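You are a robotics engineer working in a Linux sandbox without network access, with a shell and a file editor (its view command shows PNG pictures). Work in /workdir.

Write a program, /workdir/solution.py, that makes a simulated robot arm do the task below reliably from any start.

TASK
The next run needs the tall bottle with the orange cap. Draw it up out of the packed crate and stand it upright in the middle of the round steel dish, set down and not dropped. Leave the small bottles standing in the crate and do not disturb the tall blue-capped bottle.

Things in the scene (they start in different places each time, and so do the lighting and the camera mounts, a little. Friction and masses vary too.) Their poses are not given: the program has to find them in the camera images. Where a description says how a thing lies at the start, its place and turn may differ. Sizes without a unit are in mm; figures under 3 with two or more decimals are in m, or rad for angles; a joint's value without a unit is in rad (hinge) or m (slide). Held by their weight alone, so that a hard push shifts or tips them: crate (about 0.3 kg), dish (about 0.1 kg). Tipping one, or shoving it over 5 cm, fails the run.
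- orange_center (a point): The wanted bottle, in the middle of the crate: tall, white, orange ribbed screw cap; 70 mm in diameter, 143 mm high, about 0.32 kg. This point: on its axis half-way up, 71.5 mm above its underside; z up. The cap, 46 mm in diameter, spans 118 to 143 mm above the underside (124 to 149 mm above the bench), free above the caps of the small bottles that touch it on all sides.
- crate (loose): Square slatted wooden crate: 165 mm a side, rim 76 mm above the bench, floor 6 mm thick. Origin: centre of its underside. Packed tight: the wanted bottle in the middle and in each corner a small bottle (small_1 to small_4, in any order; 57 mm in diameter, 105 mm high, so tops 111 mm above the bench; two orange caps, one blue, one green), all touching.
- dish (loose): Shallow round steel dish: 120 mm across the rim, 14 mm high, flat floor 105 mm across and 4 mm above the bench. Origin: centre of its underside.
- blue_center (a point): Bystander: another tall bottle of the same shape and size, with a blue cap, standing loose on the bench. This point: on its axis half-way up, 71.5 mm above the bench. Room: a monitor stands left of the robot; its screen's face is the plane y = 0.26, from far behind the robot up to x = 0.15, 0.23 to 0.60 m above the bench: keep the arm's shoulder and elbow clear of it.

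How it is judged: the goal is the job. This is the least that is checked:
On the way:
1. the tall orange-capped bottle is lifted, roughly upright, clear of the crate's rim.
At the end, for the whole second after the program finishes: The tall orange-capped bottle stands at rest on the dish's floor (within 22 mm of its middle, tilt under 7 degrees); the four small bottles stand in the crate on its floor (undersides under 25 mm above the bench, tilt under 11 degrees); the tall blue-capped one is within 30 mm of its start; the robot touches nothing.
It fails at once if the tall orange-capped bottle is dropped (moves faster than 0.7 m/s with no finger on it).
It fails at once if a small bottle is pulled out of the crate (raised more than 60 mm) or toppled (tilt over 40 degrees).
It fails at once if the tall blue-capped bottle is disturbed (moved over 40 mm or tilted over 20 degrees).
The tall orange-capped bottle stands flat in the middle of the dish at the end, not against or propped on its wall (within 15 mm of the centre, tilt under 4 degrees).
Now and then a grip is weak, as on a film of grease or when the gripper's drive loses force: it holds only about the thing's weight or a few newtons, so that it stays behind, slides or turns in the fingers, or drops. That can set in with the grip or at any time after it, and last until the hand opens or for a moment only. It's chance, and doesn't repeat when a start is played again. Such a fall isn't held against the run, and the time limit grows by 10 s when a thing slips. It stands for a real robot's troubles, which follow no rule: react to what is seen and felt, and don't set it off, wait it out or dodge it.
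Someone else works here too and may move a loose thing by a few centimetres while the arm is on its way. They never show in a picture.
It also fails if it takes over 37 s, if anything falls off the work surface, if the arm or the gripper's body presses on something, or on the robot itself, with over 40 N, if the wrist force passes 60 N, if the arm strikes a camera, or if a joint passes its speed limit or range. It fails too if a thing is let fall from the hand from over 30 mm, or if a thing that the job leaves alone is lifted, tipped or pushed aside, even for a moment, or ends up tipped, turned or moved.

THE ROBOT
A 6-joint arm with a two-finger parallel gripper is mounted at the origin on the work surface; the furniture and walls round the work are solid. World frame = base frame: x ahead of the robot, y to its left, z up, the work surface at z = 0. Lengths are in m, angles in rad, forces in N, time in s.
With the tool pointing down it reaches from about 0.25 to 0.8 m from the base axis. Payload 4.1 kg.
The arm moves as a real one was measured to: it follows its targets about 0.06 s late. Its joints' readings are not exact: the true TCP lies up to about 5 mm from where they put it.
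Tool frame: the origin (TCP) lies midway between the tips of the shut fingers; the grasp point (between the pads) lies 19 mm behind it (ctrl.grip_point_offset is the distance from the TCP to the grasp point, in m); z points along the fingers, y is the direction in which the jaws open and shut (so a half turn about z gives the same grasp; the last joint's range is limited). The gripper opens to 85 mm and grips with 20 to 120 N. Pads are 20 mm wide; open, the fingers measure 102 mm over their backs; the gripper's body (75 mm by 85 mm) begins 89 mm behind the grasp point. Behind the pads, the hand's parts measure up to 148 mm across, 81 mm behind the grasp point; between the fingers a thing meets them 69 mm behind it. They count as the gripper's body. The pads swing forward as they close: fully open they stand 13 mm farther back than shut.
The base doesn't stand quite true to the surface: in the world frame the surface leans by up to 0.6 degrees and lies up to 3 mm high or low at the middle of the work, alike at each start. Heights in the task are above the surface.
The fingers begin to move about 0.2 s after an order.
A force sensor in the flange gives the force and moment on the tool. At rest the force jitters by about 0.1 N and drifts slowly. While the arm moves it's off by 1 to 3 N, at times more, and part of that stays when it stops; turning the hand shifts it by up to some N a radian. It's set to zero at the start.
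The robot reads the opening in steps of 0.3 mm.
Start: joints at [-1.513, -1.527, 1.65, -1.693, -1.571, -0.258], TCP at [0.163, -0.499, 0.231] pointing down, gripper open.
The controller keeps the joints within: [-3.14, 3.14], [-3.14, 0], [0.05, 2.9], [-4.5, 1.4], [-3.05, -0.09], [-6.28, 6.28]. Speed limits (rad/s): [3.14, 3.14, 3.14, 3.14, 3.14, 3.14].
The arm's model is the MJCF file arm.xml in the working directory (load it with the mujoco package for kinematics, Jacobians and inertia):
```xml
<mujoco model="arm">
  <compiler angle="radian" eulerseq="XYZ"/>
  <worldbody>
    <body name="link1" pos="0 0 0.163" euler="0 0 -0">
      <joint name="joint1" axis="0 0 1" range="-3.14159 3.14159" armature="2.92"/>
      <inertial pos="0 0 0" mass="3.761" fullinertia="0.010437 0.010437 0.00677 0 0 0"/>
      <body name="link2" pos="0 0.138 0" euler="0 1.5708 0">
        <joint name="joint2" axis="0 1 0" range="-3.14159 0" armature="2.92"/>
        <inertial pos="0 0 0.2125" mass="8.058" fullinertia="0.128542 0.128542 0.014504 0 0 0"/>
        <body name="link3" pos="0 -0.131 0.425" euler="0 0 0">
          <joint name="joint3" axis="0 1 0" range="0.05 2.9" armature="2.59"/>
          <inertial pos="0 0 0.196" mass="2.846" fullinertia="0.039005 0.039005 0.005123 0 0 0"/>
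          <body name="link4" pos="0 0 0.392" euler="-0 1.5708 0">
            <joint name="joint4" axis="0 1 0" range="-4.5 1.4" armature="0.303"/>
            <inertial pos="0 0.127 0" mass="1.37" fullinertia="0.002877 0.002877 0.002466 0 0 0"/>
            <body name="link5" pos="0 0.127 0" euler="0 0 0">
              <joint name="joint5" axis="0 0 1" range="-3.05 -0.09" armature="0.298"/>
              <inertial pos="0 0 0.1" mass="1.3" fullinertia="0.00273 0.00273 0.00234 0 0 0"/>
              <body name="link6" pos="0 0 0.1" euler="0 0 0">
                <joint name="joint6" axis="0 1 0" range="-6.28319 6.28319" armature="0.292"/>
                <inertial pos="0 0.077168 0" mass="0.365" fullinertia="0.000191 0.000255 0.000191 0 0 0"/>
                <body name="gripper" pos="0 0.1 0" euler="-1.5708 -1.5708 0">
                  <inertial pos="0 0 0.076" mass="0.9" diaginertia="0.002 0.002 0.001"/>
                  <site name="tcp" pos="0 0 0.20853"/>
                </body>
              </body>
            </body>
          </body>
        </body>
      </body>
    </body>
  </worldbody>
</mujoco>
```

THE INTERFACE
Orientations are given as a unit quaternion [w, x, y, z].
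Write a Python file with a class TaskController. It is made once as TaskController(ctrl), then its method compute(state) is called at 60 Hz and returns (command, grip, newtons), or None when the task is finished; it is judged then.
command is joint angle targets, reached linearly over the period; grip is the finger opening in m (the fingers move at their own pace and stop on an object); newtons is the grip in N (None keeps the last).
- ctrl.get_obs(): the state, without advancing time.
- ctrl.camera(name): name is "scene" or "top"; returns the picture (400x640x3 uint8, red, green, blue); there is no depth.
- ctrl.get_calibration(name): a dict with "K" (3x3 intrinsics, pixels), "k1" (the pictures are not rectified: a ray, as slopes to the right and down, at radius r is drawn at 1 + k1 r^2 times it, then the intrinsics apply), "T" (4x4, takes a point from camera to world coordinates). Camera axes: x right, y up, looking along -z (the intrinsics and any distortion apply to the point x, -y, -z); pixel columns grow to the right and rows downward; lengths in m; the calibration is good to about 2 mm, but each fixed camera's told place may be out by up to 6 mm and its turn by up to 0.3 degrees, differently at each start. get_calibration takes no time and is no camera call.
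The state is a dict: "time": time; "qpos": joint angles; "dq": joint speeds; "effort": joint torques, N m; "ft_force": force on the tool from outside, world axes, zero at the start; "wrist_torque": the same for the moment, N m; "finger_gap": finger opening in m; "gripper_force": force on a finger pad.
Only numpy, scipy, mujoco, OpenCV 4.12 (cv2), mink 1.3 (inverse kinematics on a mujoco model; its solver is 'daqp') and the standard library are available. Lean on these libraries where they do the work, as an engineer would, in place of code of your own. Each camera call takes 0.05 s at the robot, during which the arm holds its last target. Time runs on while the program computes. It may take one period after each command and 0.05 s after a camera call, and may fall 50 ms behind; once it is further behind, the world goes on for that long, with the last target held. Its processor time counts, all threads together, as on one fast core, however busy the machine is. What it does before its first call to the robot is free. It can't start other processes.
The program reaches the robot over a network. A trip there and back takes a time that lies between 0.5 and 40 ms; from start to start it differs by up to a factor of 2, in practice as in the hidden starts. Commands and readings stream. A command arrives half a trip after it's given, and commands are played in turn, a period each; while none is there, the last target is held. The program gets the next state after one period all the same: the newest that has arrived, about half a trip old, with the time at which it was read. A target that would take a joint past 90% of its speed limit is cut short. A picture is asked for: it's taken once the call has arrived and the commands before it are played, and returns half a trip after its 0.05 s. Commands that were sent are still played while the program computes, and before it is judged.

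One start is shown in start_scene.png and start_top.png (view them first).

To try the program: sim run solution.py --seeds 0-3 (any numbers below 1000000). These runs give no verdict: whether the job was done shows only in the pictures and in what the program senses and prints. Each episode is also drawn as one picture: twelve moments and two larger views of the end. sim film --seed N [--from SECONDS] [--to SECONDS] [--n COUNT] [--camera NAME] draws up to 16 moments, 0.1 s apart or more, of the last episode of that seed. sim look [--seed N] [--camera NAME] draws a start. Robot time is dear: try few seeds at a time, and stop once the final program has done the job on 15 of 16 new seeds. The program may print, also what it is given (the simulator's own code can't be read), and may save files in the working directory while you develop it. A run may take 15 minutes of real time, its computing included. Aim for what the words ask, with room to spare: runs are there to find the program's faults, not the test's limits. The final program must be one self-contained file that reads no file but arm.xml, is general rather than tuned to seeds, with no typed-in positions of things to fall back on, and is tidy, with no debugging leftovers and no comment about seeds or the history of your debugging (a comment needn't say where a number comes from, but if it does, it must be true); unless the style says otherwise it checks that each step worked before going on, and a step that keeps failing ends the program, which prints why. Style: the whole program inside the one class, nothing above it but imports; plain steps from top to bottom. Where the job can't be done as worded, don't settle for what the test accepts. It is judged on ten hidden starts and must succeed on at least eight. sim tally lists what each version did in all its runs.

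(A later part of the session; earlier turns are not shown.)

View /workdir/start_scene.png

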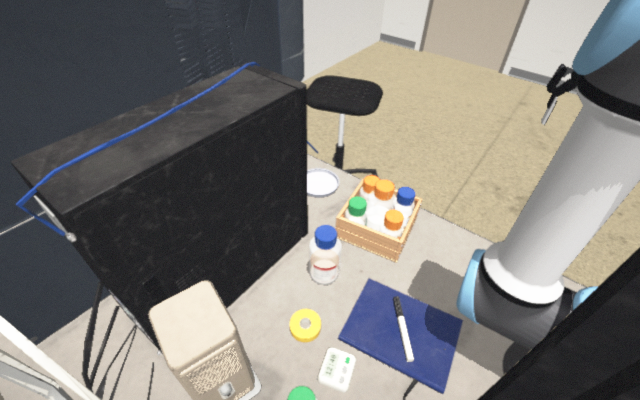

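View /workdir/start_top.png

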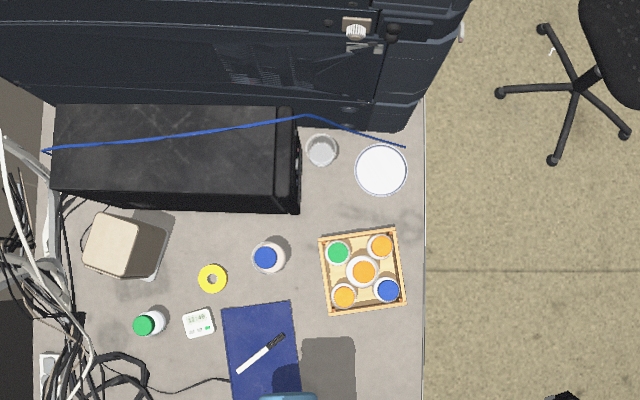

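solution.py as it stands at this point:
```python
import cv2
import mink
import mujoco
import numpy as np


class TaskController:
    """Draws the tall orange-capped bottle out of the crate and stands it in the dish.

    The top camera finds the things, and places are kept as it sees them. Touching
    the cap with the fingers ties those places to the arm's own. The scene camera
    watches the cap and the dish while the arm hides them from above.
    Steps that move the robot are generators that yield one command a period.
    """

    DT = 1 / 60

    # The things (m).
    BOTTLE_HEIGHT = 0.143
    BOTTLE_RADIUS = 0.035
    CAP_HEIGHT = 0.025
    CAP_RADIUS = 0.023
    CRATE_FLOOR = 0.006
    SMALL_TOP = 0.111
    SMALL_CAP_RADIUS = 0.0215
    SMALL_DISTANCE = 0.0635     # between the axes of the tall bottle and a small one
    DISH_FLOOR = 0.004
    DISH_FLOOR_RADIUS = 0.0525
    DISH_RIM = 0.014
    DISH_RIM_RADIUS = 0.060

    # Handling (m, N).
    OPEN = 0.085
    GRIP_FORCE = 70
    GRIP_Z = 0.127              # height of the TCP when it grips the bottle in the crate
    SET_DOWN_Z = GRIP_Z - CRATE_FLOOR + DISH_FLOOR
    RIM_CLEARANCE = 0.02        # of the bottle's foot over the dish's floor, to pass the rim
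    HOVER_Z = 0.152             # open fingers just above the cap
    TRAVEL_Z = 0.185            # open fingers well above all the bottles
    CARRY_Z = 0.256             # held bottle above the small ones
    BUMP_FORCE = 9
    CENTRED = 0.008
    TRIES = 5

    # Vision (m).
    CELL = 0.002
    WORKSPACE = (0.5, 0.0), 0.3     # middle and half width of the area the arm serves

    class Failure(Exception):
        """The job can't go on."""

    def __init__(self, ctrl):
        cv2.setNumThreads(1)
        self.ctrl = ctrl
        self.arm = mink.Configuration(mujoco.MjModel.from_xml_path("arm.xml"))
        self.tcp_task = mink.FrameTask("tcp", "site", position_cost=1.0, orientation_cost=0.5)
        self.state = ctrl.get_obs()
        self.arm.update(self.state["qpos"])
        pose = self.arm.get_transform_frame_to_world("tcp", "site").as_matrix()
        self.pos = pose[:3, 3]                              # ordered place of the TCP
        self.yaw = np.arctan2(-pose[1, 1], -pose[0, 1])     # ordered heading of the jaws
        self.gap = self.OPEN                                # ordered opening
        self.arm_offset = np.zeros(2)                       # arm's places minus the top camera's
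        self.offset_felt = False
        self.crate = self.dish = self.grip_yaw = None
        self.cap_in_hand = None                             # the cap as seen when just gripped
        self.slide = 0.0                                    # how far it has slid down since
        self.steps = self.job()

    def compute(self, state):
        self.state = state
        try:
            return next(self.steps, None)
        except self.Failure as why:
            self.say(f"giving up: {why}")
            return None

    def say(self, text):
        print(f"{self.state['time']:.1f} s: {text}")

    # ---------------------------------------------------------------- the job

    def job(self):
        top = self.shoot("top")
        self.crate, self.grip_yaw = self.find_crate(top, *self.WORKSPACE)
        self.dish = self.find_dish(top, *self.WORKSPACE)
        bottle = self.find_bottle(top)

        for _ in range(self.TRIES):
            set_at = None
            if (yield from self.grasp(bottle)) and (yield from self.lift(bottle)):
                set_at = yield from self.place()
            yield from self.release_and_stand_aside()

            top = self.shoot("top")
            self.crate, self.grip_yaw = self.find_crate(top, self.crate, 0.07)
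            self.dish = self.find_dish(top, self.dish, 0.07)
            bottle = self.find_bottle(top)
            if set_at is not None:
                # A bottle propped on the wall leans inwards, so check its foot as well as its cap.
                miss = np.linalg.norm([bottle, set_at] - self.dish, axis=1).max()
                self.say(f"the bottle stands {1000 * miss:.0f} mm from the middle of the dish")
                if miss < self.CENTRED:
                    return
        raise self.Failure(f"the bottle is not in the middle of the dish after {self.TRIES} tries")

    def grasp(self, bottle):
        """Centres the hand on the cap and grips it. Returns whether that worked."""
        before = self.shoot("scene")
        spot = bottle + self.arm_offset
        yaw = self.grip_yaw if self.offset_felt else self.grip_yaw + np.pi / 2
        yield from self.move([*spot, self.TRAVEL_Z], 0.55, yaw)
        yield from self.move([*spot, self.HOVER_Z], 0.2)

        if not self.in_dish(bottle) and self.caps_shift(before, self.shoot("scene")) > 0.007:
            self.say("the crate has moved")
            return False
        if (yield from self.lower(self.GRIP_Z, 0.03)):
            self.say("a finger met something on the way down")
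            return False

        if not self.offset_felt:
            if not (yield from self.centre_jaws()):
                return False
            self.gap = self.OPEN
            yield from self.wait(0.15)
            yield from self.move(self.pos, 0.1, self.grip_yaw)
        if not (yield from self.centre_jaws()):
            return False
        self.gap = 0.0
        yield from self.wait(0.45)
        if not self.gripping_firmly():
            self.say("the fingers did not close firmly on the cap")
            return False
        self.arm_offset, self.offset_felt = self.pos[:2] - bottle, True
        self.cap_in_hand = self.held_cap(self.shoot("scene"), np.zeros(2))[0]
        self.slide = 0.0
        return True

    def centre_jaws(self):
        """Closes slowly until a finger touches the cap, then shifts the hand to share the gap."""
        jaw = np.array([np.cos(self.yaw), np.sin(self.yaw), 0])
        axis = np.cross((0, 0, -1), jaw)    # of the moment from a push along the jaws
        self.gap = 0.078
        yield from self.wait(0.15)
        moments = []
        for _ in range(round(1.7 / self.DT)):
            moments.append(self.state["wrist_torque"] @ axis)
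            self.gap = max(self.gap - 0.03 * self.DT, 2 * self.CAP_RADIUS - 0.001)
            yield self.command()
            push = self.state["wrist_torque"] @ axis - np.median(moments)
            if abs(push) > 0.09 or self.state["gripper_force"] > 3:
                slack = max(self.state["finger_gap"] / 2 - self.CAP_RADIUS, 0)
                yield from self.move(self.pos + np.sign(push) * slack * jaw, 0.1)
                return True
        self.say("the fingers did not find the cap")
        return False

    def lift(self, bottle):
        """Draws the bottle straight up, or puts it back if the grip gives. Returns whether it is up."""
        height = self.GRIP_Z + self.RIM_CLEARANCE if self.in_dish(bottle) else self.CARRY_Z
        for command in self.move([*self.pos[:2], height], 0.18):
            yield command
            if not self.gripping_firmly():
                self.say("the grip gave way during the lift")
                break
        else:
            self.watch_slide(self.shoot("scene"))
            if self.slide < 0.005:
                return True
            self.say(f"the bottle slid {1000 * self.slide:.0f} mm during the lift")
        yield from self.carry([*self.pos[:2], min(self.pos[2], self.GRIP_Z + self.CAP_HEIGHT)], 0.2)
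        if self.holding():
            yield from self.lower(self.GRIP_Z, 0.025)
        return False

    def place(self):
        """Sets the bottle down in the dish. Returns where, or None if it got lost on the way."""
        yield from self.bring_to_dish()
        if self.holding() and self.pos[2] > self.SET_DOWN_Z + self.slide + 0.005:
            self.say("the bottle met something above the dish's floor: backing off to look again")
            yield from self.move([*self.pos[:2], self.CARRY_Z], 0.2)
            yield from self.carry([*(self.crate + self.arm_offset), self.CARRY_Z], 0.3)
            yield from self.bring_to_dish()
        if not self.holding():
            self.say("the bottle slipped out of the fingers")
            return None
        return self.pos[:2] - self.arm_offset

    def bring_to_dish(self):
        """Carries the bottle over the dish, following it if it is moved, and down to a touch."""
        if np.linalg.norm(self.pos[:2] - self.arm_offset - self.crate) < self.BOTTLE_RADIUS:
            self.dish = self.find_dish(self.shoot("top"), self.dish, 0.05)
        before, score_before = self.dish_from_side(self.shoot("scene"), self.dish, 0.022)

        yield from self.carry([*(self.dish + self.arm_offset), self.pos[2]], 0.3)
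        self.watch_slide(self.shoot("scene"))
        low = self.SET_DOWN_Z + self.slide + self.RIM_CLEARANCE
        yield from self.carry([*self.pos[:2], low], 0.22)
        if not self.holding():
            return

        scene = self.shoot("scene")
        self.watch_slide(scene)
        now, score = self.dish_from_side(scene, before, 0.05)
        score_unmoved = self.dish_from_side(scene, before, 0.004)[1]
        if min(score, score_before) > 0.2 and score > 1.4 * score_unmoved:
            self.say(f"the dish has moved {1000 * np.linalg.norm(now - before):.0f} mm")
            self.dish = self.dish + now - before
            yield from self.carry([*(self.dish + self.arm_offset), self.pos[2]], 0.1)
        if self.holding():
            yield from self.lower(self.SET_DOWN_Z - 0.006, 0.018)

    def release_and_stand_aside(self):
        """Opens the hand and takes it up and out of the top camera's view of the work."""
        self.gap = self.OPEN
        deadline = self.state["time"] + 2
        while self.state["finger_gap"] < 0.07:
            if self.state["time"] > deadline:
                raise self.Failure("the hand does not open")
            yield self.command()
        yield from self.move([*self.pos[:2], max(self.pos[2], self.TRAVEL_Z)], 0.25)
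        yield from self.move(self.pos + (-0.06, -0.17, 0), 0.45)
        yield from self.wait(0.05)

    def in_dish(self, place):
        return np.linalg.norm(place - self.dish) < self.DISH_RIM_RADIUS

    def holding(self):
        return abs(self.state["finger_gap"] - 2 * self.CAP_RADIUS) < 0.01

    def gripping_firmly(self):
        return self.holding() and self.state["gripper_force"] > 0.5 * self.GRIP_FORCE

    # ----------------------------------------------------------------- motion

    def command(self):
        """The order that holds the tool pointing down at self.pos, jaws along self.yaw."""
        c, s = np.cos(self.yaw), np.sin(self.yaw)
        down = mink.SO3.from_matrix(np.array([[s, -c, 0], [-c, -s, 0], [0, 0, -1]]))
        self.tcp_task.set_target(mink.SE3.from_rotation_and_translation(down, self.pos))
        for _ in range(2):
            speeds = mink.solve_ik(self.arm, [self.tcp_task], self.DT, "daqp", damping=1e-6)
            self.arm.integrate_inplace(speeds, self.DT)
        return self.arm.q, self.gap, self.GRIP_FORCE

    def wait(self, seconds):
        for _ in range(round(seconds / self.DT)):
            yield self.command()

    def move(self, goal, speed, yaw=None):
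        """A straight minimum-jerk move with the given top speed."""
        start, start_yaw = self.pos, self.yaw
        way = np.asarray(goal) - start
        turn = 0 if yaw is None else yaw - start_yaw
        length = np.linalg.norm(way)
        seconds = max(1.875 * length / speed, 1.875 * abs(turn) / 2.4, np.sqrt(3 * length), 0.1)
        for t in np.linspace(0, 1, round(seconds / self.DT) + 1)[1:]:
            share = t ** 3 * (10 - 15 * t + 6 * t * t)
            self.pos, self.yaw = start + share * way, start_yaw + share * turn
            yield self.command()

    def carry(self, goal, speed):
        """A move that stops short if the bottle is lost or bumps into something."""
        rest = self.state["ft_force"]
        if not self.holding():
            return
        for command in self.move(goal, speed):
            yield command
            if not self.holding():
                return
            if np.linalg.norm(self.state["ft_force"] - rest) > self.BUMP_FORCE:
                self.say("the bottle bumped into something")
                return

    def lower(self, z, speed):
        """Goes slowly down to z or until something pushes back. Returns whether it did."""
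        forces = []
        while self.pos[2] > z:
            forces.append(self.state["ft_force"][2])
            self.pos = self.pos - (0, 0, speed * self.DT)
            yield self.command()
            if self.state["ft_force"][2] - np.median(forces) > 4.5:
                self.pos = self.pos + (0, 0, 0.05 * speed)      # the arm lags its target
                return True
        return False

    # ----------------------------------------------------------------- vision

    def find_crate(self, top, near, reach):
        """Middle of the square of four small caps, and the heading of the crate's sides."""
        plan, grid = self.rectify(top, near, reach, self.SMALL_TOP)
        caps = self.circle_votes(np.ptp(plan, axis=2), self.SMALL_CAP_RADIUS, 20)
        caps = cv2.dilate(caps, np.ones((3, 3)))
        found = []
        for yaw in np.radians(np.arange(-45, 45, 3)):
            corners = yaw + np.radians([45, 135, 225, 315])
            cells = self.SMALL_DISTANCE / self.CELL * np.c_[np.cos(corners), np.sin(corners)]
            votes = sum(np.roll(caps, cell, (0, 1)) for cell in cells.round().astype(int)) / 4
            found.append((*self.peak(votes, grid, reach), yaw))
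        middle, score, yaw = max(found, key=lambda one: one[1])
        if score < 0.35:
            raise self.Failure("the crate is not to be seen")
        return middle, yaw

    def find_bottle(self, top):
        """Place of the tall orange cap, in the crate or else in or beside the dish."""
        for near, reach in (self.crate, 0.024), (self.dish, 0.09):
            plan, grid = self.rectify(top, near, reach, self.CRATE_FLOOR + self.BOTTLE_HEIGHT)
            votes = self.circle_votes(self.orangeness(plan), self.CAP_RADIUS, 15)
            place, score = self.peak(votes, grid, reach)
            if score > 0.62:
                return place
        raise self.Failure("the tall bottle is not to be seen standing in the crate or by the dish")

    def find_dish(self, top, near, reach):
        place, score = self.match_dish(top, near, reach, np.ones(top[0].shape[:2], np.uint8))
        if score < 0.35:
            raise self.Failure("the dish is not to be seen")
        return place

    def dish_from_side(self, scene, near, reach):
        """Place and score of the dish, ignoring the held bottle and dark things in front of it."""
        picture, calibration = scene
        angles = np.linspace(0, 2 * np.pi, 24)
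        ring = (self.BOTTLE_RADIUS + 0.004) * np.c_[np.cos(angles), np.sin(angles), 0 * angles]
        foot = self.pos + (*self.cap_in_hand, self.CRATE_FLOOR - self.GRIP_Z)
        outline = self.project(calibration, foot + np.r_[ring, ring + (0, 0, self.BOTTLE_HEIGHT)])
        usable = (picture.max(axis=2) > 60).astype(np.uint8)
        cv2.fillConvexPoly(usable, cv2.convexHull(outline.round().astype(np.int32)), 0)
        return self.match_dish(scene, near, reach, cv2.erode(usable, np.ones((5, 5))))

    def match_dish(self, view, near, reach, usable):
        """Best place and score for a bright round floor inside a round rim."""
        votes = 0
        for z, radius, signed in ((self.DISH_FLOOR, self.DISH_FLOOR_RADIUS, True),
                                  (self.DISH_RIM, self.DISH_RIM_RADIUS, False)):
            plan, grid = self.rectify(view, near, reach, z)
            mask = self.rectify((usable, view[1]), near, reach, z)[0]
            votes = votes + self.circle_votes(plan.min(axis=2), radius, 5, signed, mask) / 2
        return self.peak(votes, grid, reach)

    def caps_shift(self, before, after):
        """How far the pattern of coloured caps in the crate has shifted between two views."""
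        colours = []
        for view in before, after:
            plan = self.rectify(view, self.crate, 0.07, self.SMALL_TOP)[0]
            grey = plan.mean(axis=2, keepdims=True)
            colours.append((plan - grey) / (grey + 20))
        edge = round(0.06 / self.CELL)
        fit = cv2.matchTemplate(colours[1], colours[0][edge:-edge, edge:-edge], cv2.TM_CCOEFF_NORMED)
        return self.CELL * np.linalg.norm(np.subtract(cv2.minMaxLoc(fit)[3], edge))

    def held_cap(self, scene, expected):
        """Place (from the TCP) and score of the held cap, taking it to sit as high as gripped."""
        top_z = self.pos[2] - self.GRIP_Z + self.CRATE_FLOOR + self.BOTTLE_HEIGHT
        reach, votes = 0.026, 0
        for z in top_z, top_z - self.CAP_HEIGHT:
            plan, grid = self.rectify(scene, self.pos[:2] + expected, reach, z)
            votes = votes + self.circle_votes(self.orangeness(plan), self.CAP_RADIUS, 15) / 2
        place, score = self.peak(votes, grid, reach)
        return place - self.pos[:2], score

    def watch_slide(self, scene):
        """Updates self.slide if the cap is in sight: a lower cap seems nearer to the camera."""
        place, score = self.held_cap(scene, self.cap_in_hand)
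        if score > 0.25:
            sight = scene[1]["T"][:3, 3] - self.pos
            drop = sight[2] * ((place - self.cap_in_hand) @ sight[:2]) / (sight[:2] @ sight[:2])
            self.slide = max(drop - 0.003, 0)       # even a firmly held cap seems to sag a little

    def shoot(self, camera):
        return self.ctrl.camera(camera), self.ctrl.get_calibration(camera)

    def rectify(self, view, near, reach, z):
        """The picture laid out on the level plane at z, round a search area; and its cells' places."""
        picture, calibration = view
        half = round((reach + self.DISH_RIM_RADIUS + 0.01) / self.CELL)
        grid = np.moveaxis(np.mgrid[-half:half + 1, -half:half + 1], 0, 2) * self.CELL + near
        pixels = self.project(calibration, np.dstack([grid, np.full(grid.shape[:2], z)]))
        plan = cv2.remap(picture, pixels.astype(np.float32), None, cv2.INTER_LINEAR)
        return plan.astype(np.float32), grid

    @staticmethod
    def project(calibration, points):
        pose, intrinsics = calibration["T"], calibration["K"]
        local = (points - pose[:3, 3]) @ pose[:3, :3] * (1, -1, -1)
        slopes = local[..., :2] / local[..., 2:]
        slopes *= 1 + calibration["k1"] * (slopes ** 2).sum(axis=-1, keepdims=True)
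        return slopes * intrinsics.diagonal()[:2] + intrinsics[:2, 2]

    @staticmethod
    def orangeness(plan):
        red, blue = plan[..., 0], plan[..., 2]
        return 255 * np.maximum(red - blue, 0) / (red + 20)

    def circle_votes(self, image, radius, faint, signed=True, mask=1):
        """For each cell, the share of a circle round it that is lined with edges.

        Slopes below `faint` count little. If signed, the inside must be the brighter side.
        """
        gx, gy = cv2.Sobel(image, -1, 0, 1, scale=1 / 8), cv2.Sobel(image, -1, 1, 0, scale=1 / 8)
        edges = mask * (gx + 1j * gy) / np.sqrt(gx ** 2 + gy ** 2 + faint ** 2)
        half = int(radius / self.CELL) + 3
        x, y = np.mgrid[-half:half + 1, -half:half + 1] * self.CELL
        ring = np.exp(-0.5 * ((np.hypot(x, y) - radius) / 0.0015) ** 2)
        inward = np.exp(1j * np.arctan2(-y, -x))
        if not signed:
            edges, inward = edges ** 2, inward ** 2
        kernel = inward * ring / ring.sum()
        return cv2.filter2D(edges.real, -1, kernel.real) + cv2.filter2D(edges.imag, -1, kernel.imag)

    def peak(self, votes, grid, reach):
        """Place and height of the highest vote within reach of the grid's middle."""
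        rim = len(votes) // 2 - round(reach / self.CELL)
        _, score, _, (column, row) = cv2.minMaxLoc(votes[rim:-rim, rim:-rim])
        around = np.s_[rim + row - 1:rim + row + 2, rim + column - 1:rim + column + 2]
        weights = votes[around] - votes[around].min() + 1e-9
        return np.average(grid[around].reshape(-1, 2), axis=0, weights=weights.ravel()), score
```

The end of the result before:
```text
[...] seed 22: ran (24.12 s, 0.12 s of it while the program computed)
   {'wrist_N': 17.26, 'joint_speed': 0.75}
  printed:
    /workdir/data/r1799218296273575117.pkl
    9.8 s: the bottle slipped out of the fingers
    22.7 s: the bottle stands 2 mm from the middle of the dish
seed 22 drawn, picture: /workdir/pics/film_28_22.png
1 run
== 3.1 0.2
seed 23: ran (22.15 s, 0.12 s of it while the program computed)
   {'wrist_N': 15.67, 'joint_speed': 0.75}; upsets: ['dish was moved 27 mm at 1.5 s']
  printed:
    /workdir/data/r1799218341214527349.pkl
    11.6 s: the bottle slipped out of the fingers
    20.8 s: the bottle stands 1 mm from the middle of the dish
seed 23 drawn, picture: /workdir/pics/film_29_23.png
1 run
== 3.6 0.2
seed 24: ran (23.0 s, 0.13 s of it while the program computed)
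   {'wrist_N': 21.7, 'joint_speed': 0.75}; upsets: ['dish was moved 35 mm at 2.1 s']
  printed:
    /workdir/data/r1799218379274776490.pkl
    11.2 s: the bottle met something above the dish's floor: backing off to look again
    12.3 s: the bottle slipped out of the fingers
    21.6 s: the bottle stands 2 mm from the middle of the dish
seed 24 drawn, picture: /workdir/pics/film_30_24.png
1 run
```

```bash
cd /workdir; python show.py 323204520 7 11; cp a.png c.png; python show.py 274776490 9 14; python -c "
import cv2,numpy as np;cv2.imwrite('a.png',np.vstack([cv2.imread('c.png'),cv2.imread('a.png')]))"
```

View /workdir/a.png

View /workdir/pics/film_30_24.png

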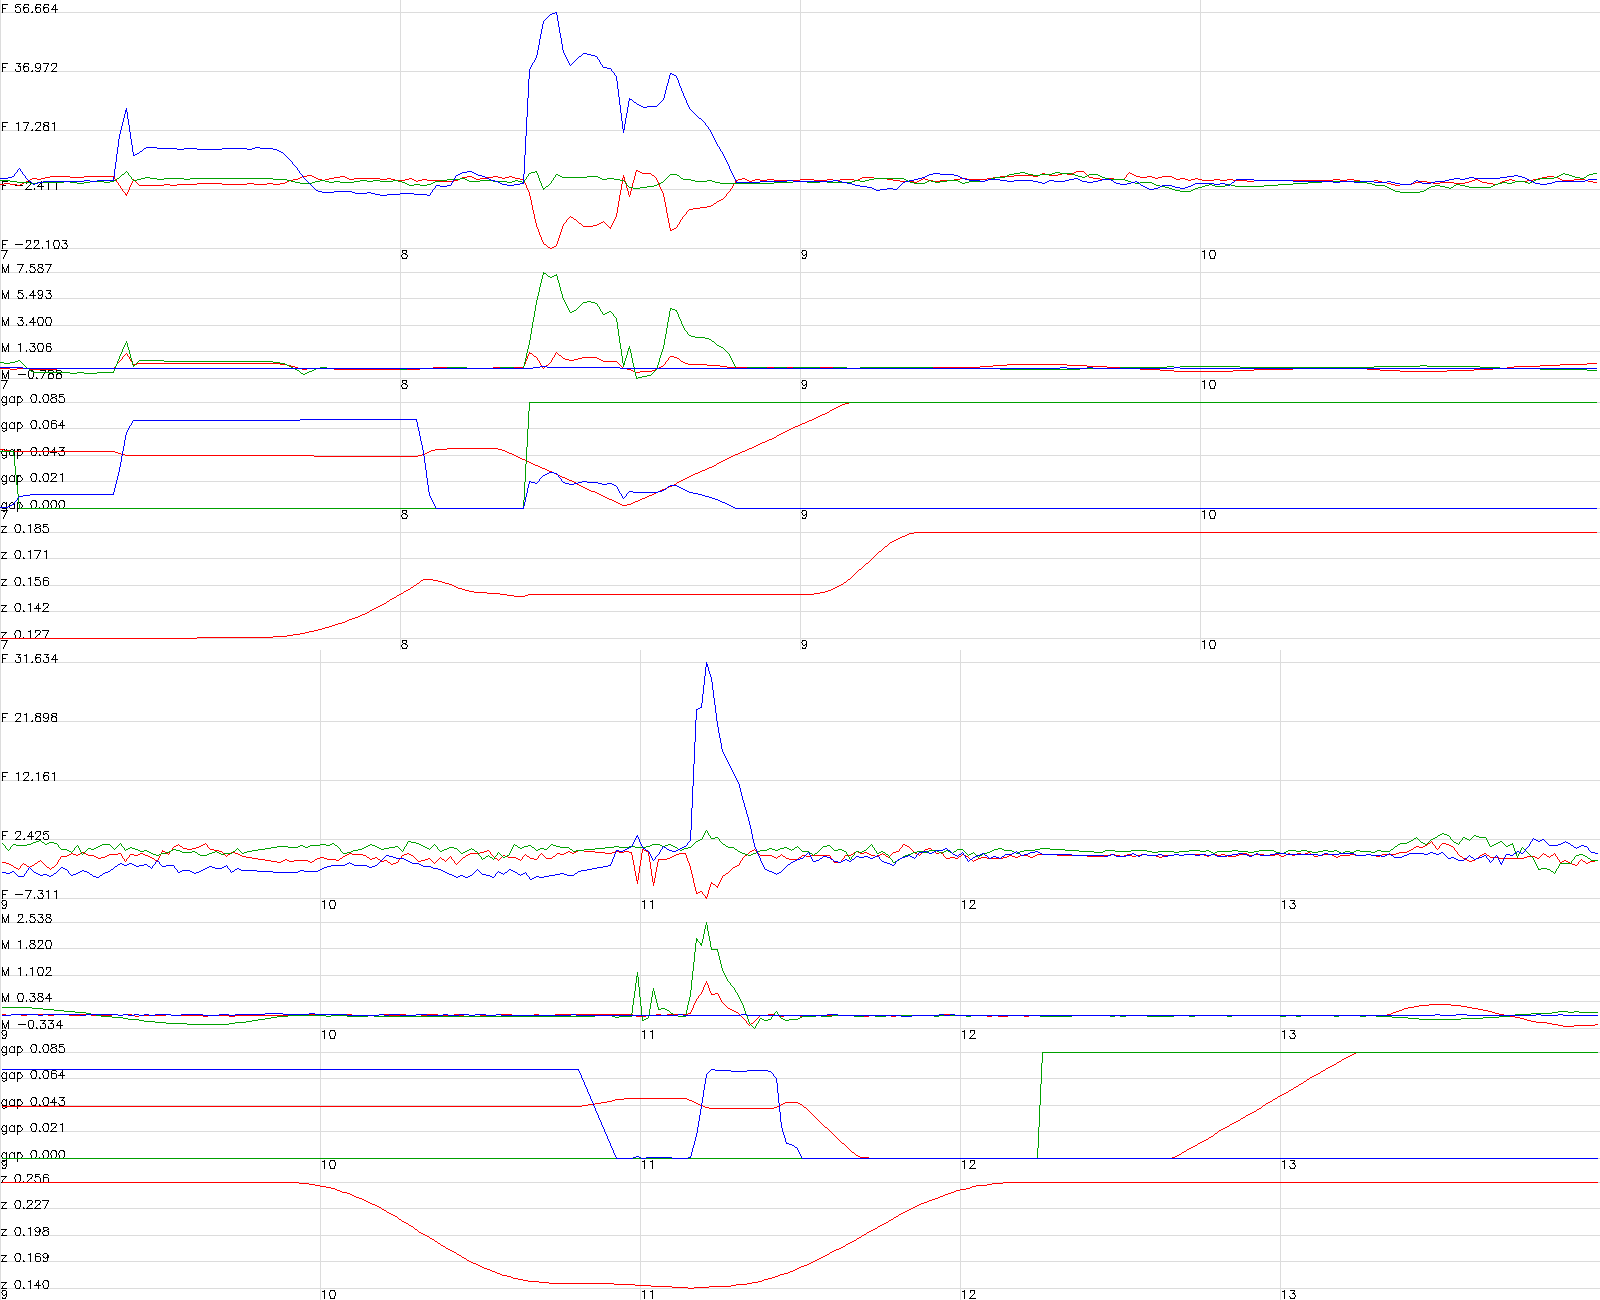

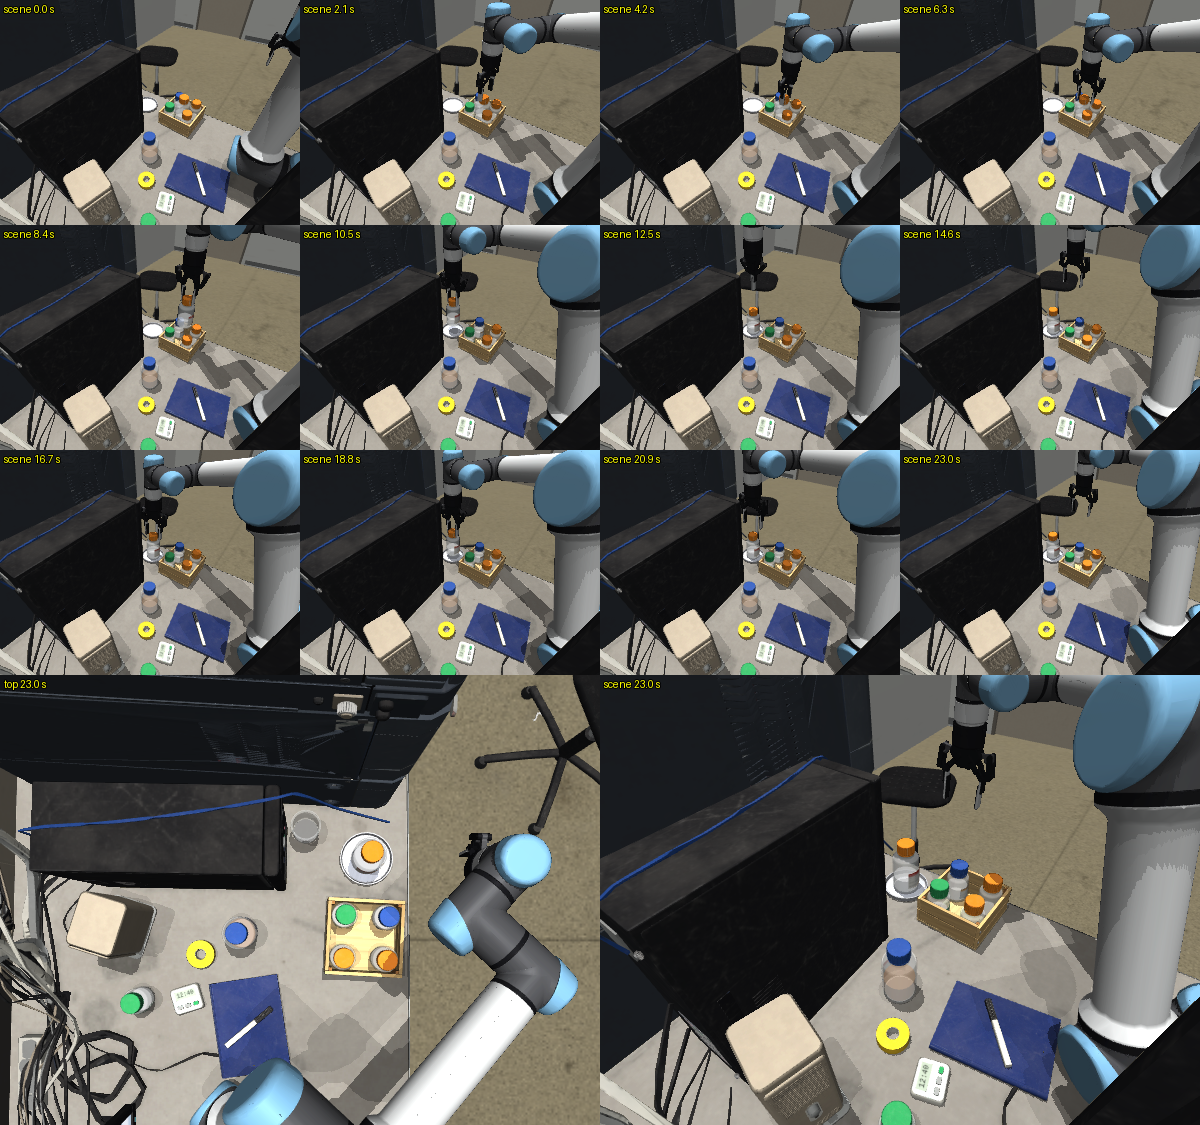

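```bash
cd /workdir; python - <<'E'
s=open('solution.py').read()
def R(a,b):
    global s
    assert a in s,a
    s=s.replace(a,b)
def B(a,b,c): R(s[s.index(a):s.index(b)],c)
R("        self.gap = 0.0\n","        self.gap = self.SQUEEZE\n")
R("    GRIP_FORCE = 70\n","    SQUEEZE = 0.034             # not shut: emptied fingers would swing down onto the cap\n    GRIP_FORCE = 70\n")
R("2 * self.CAP_RADIUS) < 0.01","2 * self.CAP_RADIUS) < 0.008")
R('''        yield from self.carry([*self.pos[:2], min(self.pos[2], self.GRIP_Z + self.CAP_HEIGHT)], 0.2)
        if self.holding():
            yield from self.lower(self.GRIP_Z, 0.025)
''','''        low = min(self.pos[2], self.GRIP_Z + self.CAP_HEIGHT + 0.008)
        yield from self.carry([*self.pos[:2], low], 0.2)
        yield from self.lower(self.GRIP_Z, 0.025)
''')
R('''        if self.holding():
            yield from self.lower(self.SET_DOWN_Z - 0.006, 0.018)
''','''        yield from self.lower(self.SET_DOWN_Z - 0.006, 0.018)
''')
R('''        """Goes slowly down to z or until something pushes back. Returns whether it did."""
        forces = []
        while self.pos[2] > z:''','''        """Goes slowly down to z, unless the bottle is lost. Returns whether a touch stopped it."""
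        forces = []
        while self.pos[2] > z and (self.gap == self.OPEN or self.holding()):''')
R('''# the arm lags its target
''','''# the arm lags its target
                yield self.command()
''')
R('''        if self.holding() and self.pos[2] > self.SET_DOWN_Z + self.slide + 0.005:
''','''        self.watch_slide(self.shoot("scene"))
        too_high = self.pos[2] > self.SET_DOWN_Z + self.slide + 0.005
        if too_high and self.gripping_firmly() and self.slide < self.CAP_HEIGHT / 2:
''')
R('''        while self.state["finger_gap"] < 0.07:''','''        on_the_cap = self.holding()
        while on_the_cap and self.state["finger_gap"] < 0.07:''')
B('''        top = self.shoot("top")
        self.crate, self.grip_yaw = self.find_crate(top, *''',"        for _ in range(self.TRIES)",'''        bottle = yield from self.look(self.WORKSPACE, self.WORKSPACE)
''')
B('''
            top = self.shoot("top")
            self.crate''',"            if set_at is not",'''            bottle = yield from self.look((self.crate, 0.07), (self.dish, 0.07))
''')
R("    def grasp(",'''    def look(self, crate_area, dish_area):
        """Finds the crate and the dish from above, and returns the bottle's place."""
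        for looks_left in 2, 1, 0:
            top = self.shoot("top")
            try:
                self.crate, self.grip_yaw = self.find_crate(top, *crate_area)
                self.dish = self.find_dish(top, *dish_area)
                return self.find_bottle(top)
            except self.Failure:
                if not looks_left:
                    raise
            yield from self.wait(0.6)

    def grasp(''')
open('solution.py','w').write(s)
E
mv data/r* old
i=0; for c in "0.3 0.2" "0.27 0.2" "2.0 0.2"; do set -- $c; i=$((i+1)); (cat solution.py logtail.py; sed "s/AT/$1/g;s/DUR/$2/" inj.py) > inj$i.py; echo "== $c"; sim run inj$i.py --seeds 2$i | sed 's/peaks (.*limit)://'; done
(sed 's/score > 1.4 \* score_unmoved/False/' solution.py; cat logtail.py) > inj4.py; sim run inj4.py --seeds 8-9| sed 's/peaks (.*limit)://'
```

```text
== 0.3 0.2
seed 21: ran (22.31 s, 0.12 s of it while the program computed)
   {'wrist_N': 13.57, 'joint_speed': 0.75}
  printed:
    /workdir/data/r1799218684595445172.pkl
    7.6 s: the grip gave way during the lift
    20.9 s: the bottle stands 2 mm from the middle of the dish
seed 21 drawn, picture: /workdir/pics/film_31_21.png
1 run
== 0.27 0.2
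seed 22: ran (22.35 s, 0.12 s of it while the program computed)
   {'wrist_N': 17.26, 'joint_speed': 0.75}
  printed:
    /workdir/data/r1799218718521817289.pkl
    8.3 s: the grip gave way during the lift
    20.9 s: the bottle stands 2 mm from the middle of the dish
seed 22 drawn, picture: /workdir/pics/film_32_22.png
1 run
== 2.0 0.2
seed 23: ran (14.26 s, 0.12 s of it while the program computed)
   {'wrist_N': 15.67, 'joint_speed': 0.75}; upsets: ['dish was moved 27 mm at 1.5 s']
  printed:
    /workdir/data/r1799218756744179691.pkl
    10.4 s: the bottle slipped out of the fingers
    12.9 s: giving up: the tall bottle is not to be seen standing in the crate or by the dish
seed 23 drawn, picture: /workdir/pics/film_33_23.png
1 run
seed 8: ran (23.95 s, 0.13 s of it while the program computed)
   {'wrist_N': 16.2, 'joint_speed': 0.75}; upsets: ['dish was moved 16 mm at 11.5 s']
  printed:
    /workdir/data/r1799218782773034010.pkl
    14.8 s: the bottle stands 18 mm from the middle of the dish
    22.6 s: the bottle stands 2 mm from the middle of the dish
seed 9: ran (21.36 s, 0.12 s of it while the program computed)
   {'wrist_N': 12.4, 'joint_speed': 0.75}; upsets: ['dish was moved 22 mm at 11.1 s']
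  printed:
    /workdir/data/r1799218782806923308.pkl
    12.2 s: the bottle met something above the dish's floor: backing off to look again
    20.0 s: the bottle stands 2 mm from the middle of the dish
seed 8 drawn, picture: /workdir/pics/film_35_8.png
seed 9 drawn, picture: /workdir/pics/film_35_9.png
2 run
```

View /workdir/pics/film_33_23.png

```bash
cd /workdir; sed -n 1,290p solution.py
```

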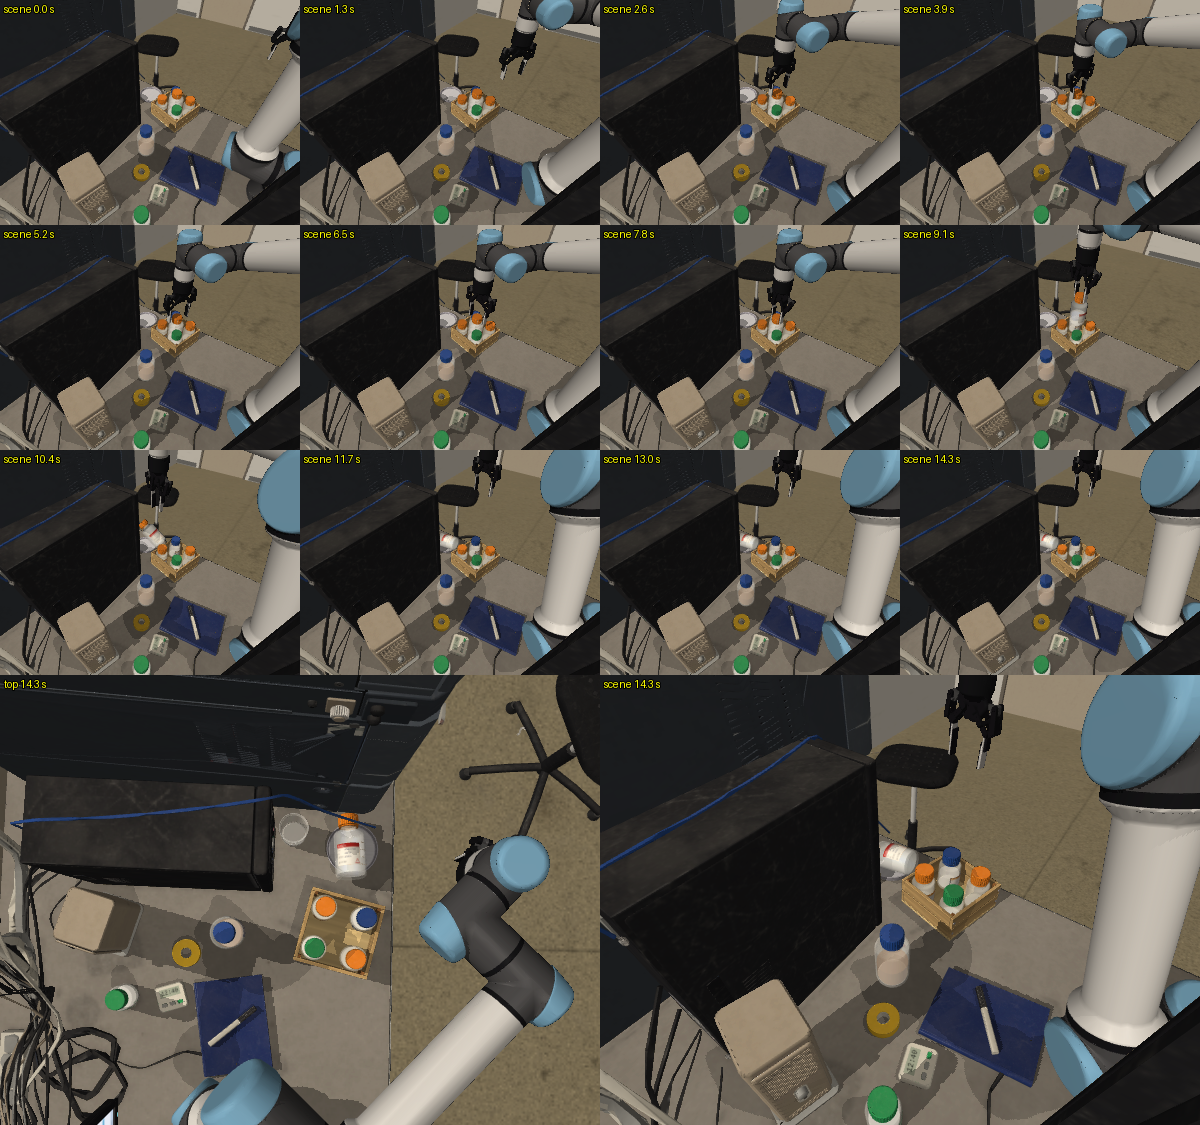

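```text
import cv2
import mink
import mujoco
import numpy as np


class TaskController:
    """Draws the tall orange-capped bottle out of the crate and stands it in the dish.

    The top camera finds the things, and places are kept as it sees them. Touching
    the cap with the fingers ties those places to the arm's own. The scene camera
    watches the cap and the dish while the arm hides them from above.
    Steps that move the robot are generators that yield one command a period.
    """

    DT = 1 / 60

    # The things (m).
    BOTTLE_HEIGHT = 0.143
    BOTTLE_RADIUS = 0.035
    CAP_HEIGHT = 0.025
    CAP_RADIUS = 0.023
    CRATE_FLOOR = 0.006
    SMALL_TOP = 0.111
    SMALL_CAP_RADIUS = 0.0215
    SMALL_DISTANCE = 0.0635     # between the axes of the tall bottle and a small one
    DISH_FLOOR = 0.004
    DISH_FLOOR_RADIUS = 0.0525
    DISH_RIM = 0.014
    DISH_RIM_RADIUS = 0.060

    # Handling (m, N).
    OPEN = 0.085
    SQUEEZE = 0.034             # not shut: emptied fingers would swing down onto the cap
    GRIP_FORCE = 70
    GRIP_Z = 0.127              # height of the TCP when it grips the bottle in the crate
    SET_DOWN_Z = GRIP_Z - CRATE_FLOOR + DISH_FLOOR
    RIM_CLEARANCE = 0.02        # of the bottle's foot over the dish's floor, to pass the rim
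    HOVER_Z = 0.152             # open fingers just above the cap
    TRAVEL_Z = 0.185            # open fingers well above all the bottles
    CARRY_Z = 0.256             # held bottle above the small ones
    BUMP_FORCE = 9
    CENTRED = 0.008
    TRIES = 5

    # Vision (m).
    CELL = 0.002
    WORKSPACE = (0.5, 0.0), 0.3     # middle and half width of the area the arm serves

    class Failure(Exception):
        """The job can't go on."""

    def __init__(self, ctrl):
        cv2.setNumThreads(1)
        self.ctrl = ctrl
        self.arm = mink.Configuration(mujoco.MjModel.from_xml_path("arm.xml"))
        self.tcp_task = mink.FrameTask("tcp", "site", position_cost=1.0, orientation_cost=0.5)
        self.state = ctrl.get_obs()
        self.arm.update(self.state["qpos"])
        pose = self.arm.get_transform_frame_to_world("tcp", "site").as_matrix()
        self.pos = pose[:3, 3]                              # ordered place of the TCP
        self.yaw = np.arctan2(-pose[1, 1], -pose[0, 1])     # ordered heading of the jaws
        self.gap = self.OPEN                                # ordered opening
        self.arm_offset = np.zeros(2)                       # arm's places minus the top camera's
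        self.offset_felt = False
        self.crate = self.dish = self.grip_yaw = None
        self.cap_in_hand = None                             # the cap as seen when just gripped
        self.slide = 0.0                                    # how far it has slid down since
        self.steps = self.job()

    def compute(self, state):
        self.state = state
        try:
            return next(self.steps, None)
        except self.Failure as why:
            self.say(f"giving up: {why}")
            return None

    def say(self, text):
        print(f"{self.state['time']:.1f} s: {text}")

    # ---------------------------------------------------------------- the job

    def job(self):
        bottle = yield from self.look(self.WORKSPACE, self.WORKSPACE)
        for _ in range(self.TRIES):
            set_at = None
            if (yield from self.grasp(bottle)) and (yield from self.lift(bottle)):
                set_at = yield from self.place()
            yield from self.release_and_stand_aside()
            bottle = yield from self.look((self.crate, 0.07), (self.dish, 0.07))
            if set_at is not None:
                # A bottle propped on the wall leans inwards, so check its foot as well as its cap.
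                miss = np.linalg.norm([bottle, set_at] - self.dish, axis=1).max()
                self.say(f"the bottle stands {1000 * miss:.0f} mm from the middle of the dish")
                if miss < self.CENTRED:
                    return
        raise self.Failure(f"the bottle is not in the middle of the dish after {self.TRIES} tries")

    def look(self, crate_area, dish_area):
        """Finds the crate and the dish from above, and returns the bottle's place."""
        for looks_left in 2, 1, 0:
            top = self.shoot("top")
            try:
                self.crate, self.grip_yaw = self.find_crate(top, *crate_area)
                self.dish = self.find_dish(top, *dish_area)
                return self.find_bottle(top)
            except self.Failure:
                if not looks_left:
                    raise
            yield from self.wait(0.6)

    def grasp(self, bottle):
        """Centres the hand on the cap and grips it. Returns whether that worked."""
        before = self.shoot("scene")
        spot = bottle + self.arm_offset
        yaw = self.grip_yaw if self.offset_felt else self.grip_yaw + np.pi / 2
        yield from self.move([*spot, self.TRAVEL_Z], 0.55, yaw)
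        yield from self.move([*spot, self.HOVER_Z], 0.2)

        if not self.in_dish(bottle) and self.caps_shift(before, self.shoot("scene")) > 0.007:
            self.say("the crate has moved")
            return False
        if (yield from self.lower(self.GRIP_Z, 0.03)):
            self.say("a finger met something on the way down")
            return False

        if not self.offset_felt:
            if not (yield from self.centre_jaws()):
                return False
            self.gap = self.OPEN
            yield from self.wait(0.15)
            yield from self.move(self.pos, 0.1, self.grip_yaw)
        if not (yield from self.centre_jaws()):
            return False
        self.gap = self.SQUEEZE
        yield from self.wait(0.45)
        if not self.gripping_firmly():
            self.say("the fingers did not close firmly on the cap")
            return False
        self.arm_offset, self.offset_felt = self.pos[:2] - bottle, True
        self.cap_in_hand = self.held_cap(self.shoot("scene"), np.zeros(2))[0]
        self.slide = 0.0
        return True

    def centre_jaws(self):
        """Closes slowly until a finger touches the cap, then shifts the hand to share the gap."""
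        jaw = np.array([np.cos(self.yaw), np.sin(self.yaw), 0])
        axis = np.cross((0, 0, -1), jaw)    # of the moment from a push along the jaws
        self.gap = 0.078
        yield from self.wait(0.15)
        moments = []
        for _ in range(round(1.7 / self.DT)):
            moments.append(self.state["wrist_torque"] @ axis)
            self.gap = max(self.gap - 0.03 * self.DT, 2 * self.CAP_RADIUS - 0.001)
            yield self.command()
            push = self.state["wrist_torque"] @ axis - np.median(moments)
            if abs(push) > 0.09 or self.state["gripper_force"] > 3:
                slack = max(self.state["finger_gap"] / 2 - self.CAP_RADIUS, 0)
                yield from self.move(self.pos + np.sign(push) * slack * jaw, 0.1)
                return True
        self.say("the fingers did not find the cap")
        return False

    def lift(self, bottle):
        """Draws the bottle straight up, or puts it back if the grip gives. Returns whether it is up."""
        height = self.GRIP_Z + self.RIM_CLEARANCE if self.in_dish(bottle) else self.CARRY_Z
        for command in self.move([*self.pos[:2], height], 0.18):
            yield command
            if not self.gripping_firmly():
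                self.say("the grip gave way during the lift")
                break
        else:
            self.watch_slide(self.shoot("scene"))
            if self.slide < 0.005:
                return True
            self.say(f"the bottle slid {1000 * self.slide:.0f} mm during the lift")
        low = min(self.pos[2], self.GRIP_Z + self.CAP_HEIGHT + 0.008)
        yield from self.carry([*self.pos[:2], low], 0.2)
        yield from self.lower(self.GRIP_Z, 0.025)
        return False

    def place(self):
        """Sets the bottle down in the dish. Returns where, or None if it got lost on the way."""
        yield from self.bring_to_dish()
        self.watch_slide(self.shoot("scene"))
        too_high = self.pos[2] > self.SET_DOWN_Z + self.slide + 0.005
        if too_high and self.gripping_firmly() and self.slide < self.CAP_HEIGHT / 2:
            self.say("the bottle met something above the dish's floor: backing off to look again")
            yield from self.move([*self.pos[:2], self.CARRY_Z], 0.2)
            yield from self.carry([*(self.crate + self.arm_offset), self.CARRY_Z], 0.3)
            yield from self.bring_to_dish()
        if not self.holding():
            self.say("the bottle slipped out of the fingers")
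            return None
        return self.pos[:2] - self.arm_offset

    def bring_to_dish(self):
        """Carries the bottle over the dish, following it if it is moved, and down to a touch."""
        if np.linalg.norm(self.pos[:2] - self.arm_offset - self.crate) < self.BOTTLE_RADIUS:
            self.dish = self.find_dish(self.shoot("top"), self.dish, 0.05)
        before, score_before = self.dish_from_side(self.shoot("scene"), self.dish, 0.022)

        yield from self.carry([*(self.dish + self.arm_offset), self.pos[2]], 0.3)
        self.watch_slide(self.shoot("scene"))
        low = self.SET_DOWN_Z + self.slide + self.RIM_CLEARANCE
        yield from self.carry([*self.pos[:2], low], 0.22)
        if not self.holding():
            return

        scene = self.shoot("scene")
        self.watch_slide(scene)
        now, score = self.dish_from_side(scene, before, 0.05)
        score_unmoved = self.dish_from_side(scene, before, 0.004)[1]
        if min(score, score_before) > 0.2 and score > 1.4 * score_unmoved:
            self.say(f"the dish has moved {1000 * np.linalg.norm(now - before):.0f} mm")
            self.dish = self.dish + now - before
            yield from self.carry([*(self.dish + self.arm_offset), self.pos[2]], 0.1)
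        yield from self.lower(self.SET_DOWN_Z - 0.006, 0.018)

    def release_and_stand_aside(self):
        """Opens the hand and takes it up and out of the top camera's view of the work."""
        self.gap = self.OPEN
        deadline = self.state["time"] + 2
        on_the_cap = self.holding()
        while on_the_cap and self.state["finger_gap"] < 0.07:
            if self.state["time"] > deadline:
                raise self.Failure("the hand does not open")
            yield self.command()
        yield from self.move([*self.pos[:2], max(self.pos[2], self.TRAVEL_Z)], 0.25)
        yield from self.move(self.pos + (-0.06, -0.17, 0), 0.45)
        yield from self.wait(0.05)

    def in_dish(self, place):
        return np.linalg.norm(place - self.dish) < self.DISH_RIM_RADIUS

    def holding(self):
        return abs(self.state["finger_gap"] - 2 * self.CAP_RADIUS) < 0.008

    def gripping_firmly(self):
        return self.holding() and self.state["gripper_force"] > 0.5 * self.GRIP_FORCE

    # ----------------------------------------------------------------- motion

    def command(self):
        """The order that holds the tool pointing down at self.pos, jaws along self.yaw."""
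        c, s = np.cos(self.yaw), np.sin(self.yaw)
        down = mink.SO3.from_matrix(np.array([[s, -c, 0], [-c, -s, 0], [0, 0, -1]]))
        self.tcp_task.set_target(mink.SE3.from_rotation_and_translation(down, self.pos))
        for _ in range(2):
            speeds = mink.solve_ik(self.arm, [self.tcp_task], self.DT, "daqp", damping=1e-6)
            self.arm.integrate_inplace(speeds, self.DT)
        return self.arm.q, self.gap, self.GRIP_FORCE

    def wait(self, seconds):
        for _ in range(round(seconds / self.DT)):
            yield self.command()

    def move(self, goal, speed, yaw=None):
        """A straight minimum-jerk move with the given top speed."""
        start, start_yaw = self.pos, self.yaw
        way = np.asarray(goal) - start
        turn = 0 if yaw is None else yaw - start_yaw
        length = np.linalg.norm(way)
        seconds = max(1.875 * length / speed, 1.875 * abs(turn) / 2.4, np.sqrt(3 * length), 0.1)
        for t in np.linspace(0, 1, round(seconds / self.DT) + 1)[1:]:
            share = t ** 3 * (10 - 15 * t + 6 * t * t)
            self.pos, self.yaw = start + share * way, start_yaw + share * turn
            yield self.command()

    def carry(self, goal, speed):
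        """A move that stops short if the bottle is lost or bumps into something."""
        rest = self.state["ft_force"]
        if not self.holding():
            return
        for command in self.move(goal, speed):
            yield command
            if not self.holding():
                return
            if np.linalg.norm(self.state["ft_force"] - rest) > self.BUMP_FORCE:
                self.say("the bottle bumped into something")
                return

    def lower(self, z, speed):
        """Goes slowly down to z, unless the bottle is lost. Returns whether a touch stopped it."""
        forces = []
        while self.pos[2] > z and (self.gap == self.OPEN or self.holding()):
            forces.append(self.state["ft_force"][2])
            self.pos = self.pos - (0, 0, speed * self.DT)
            yield self.command()
```

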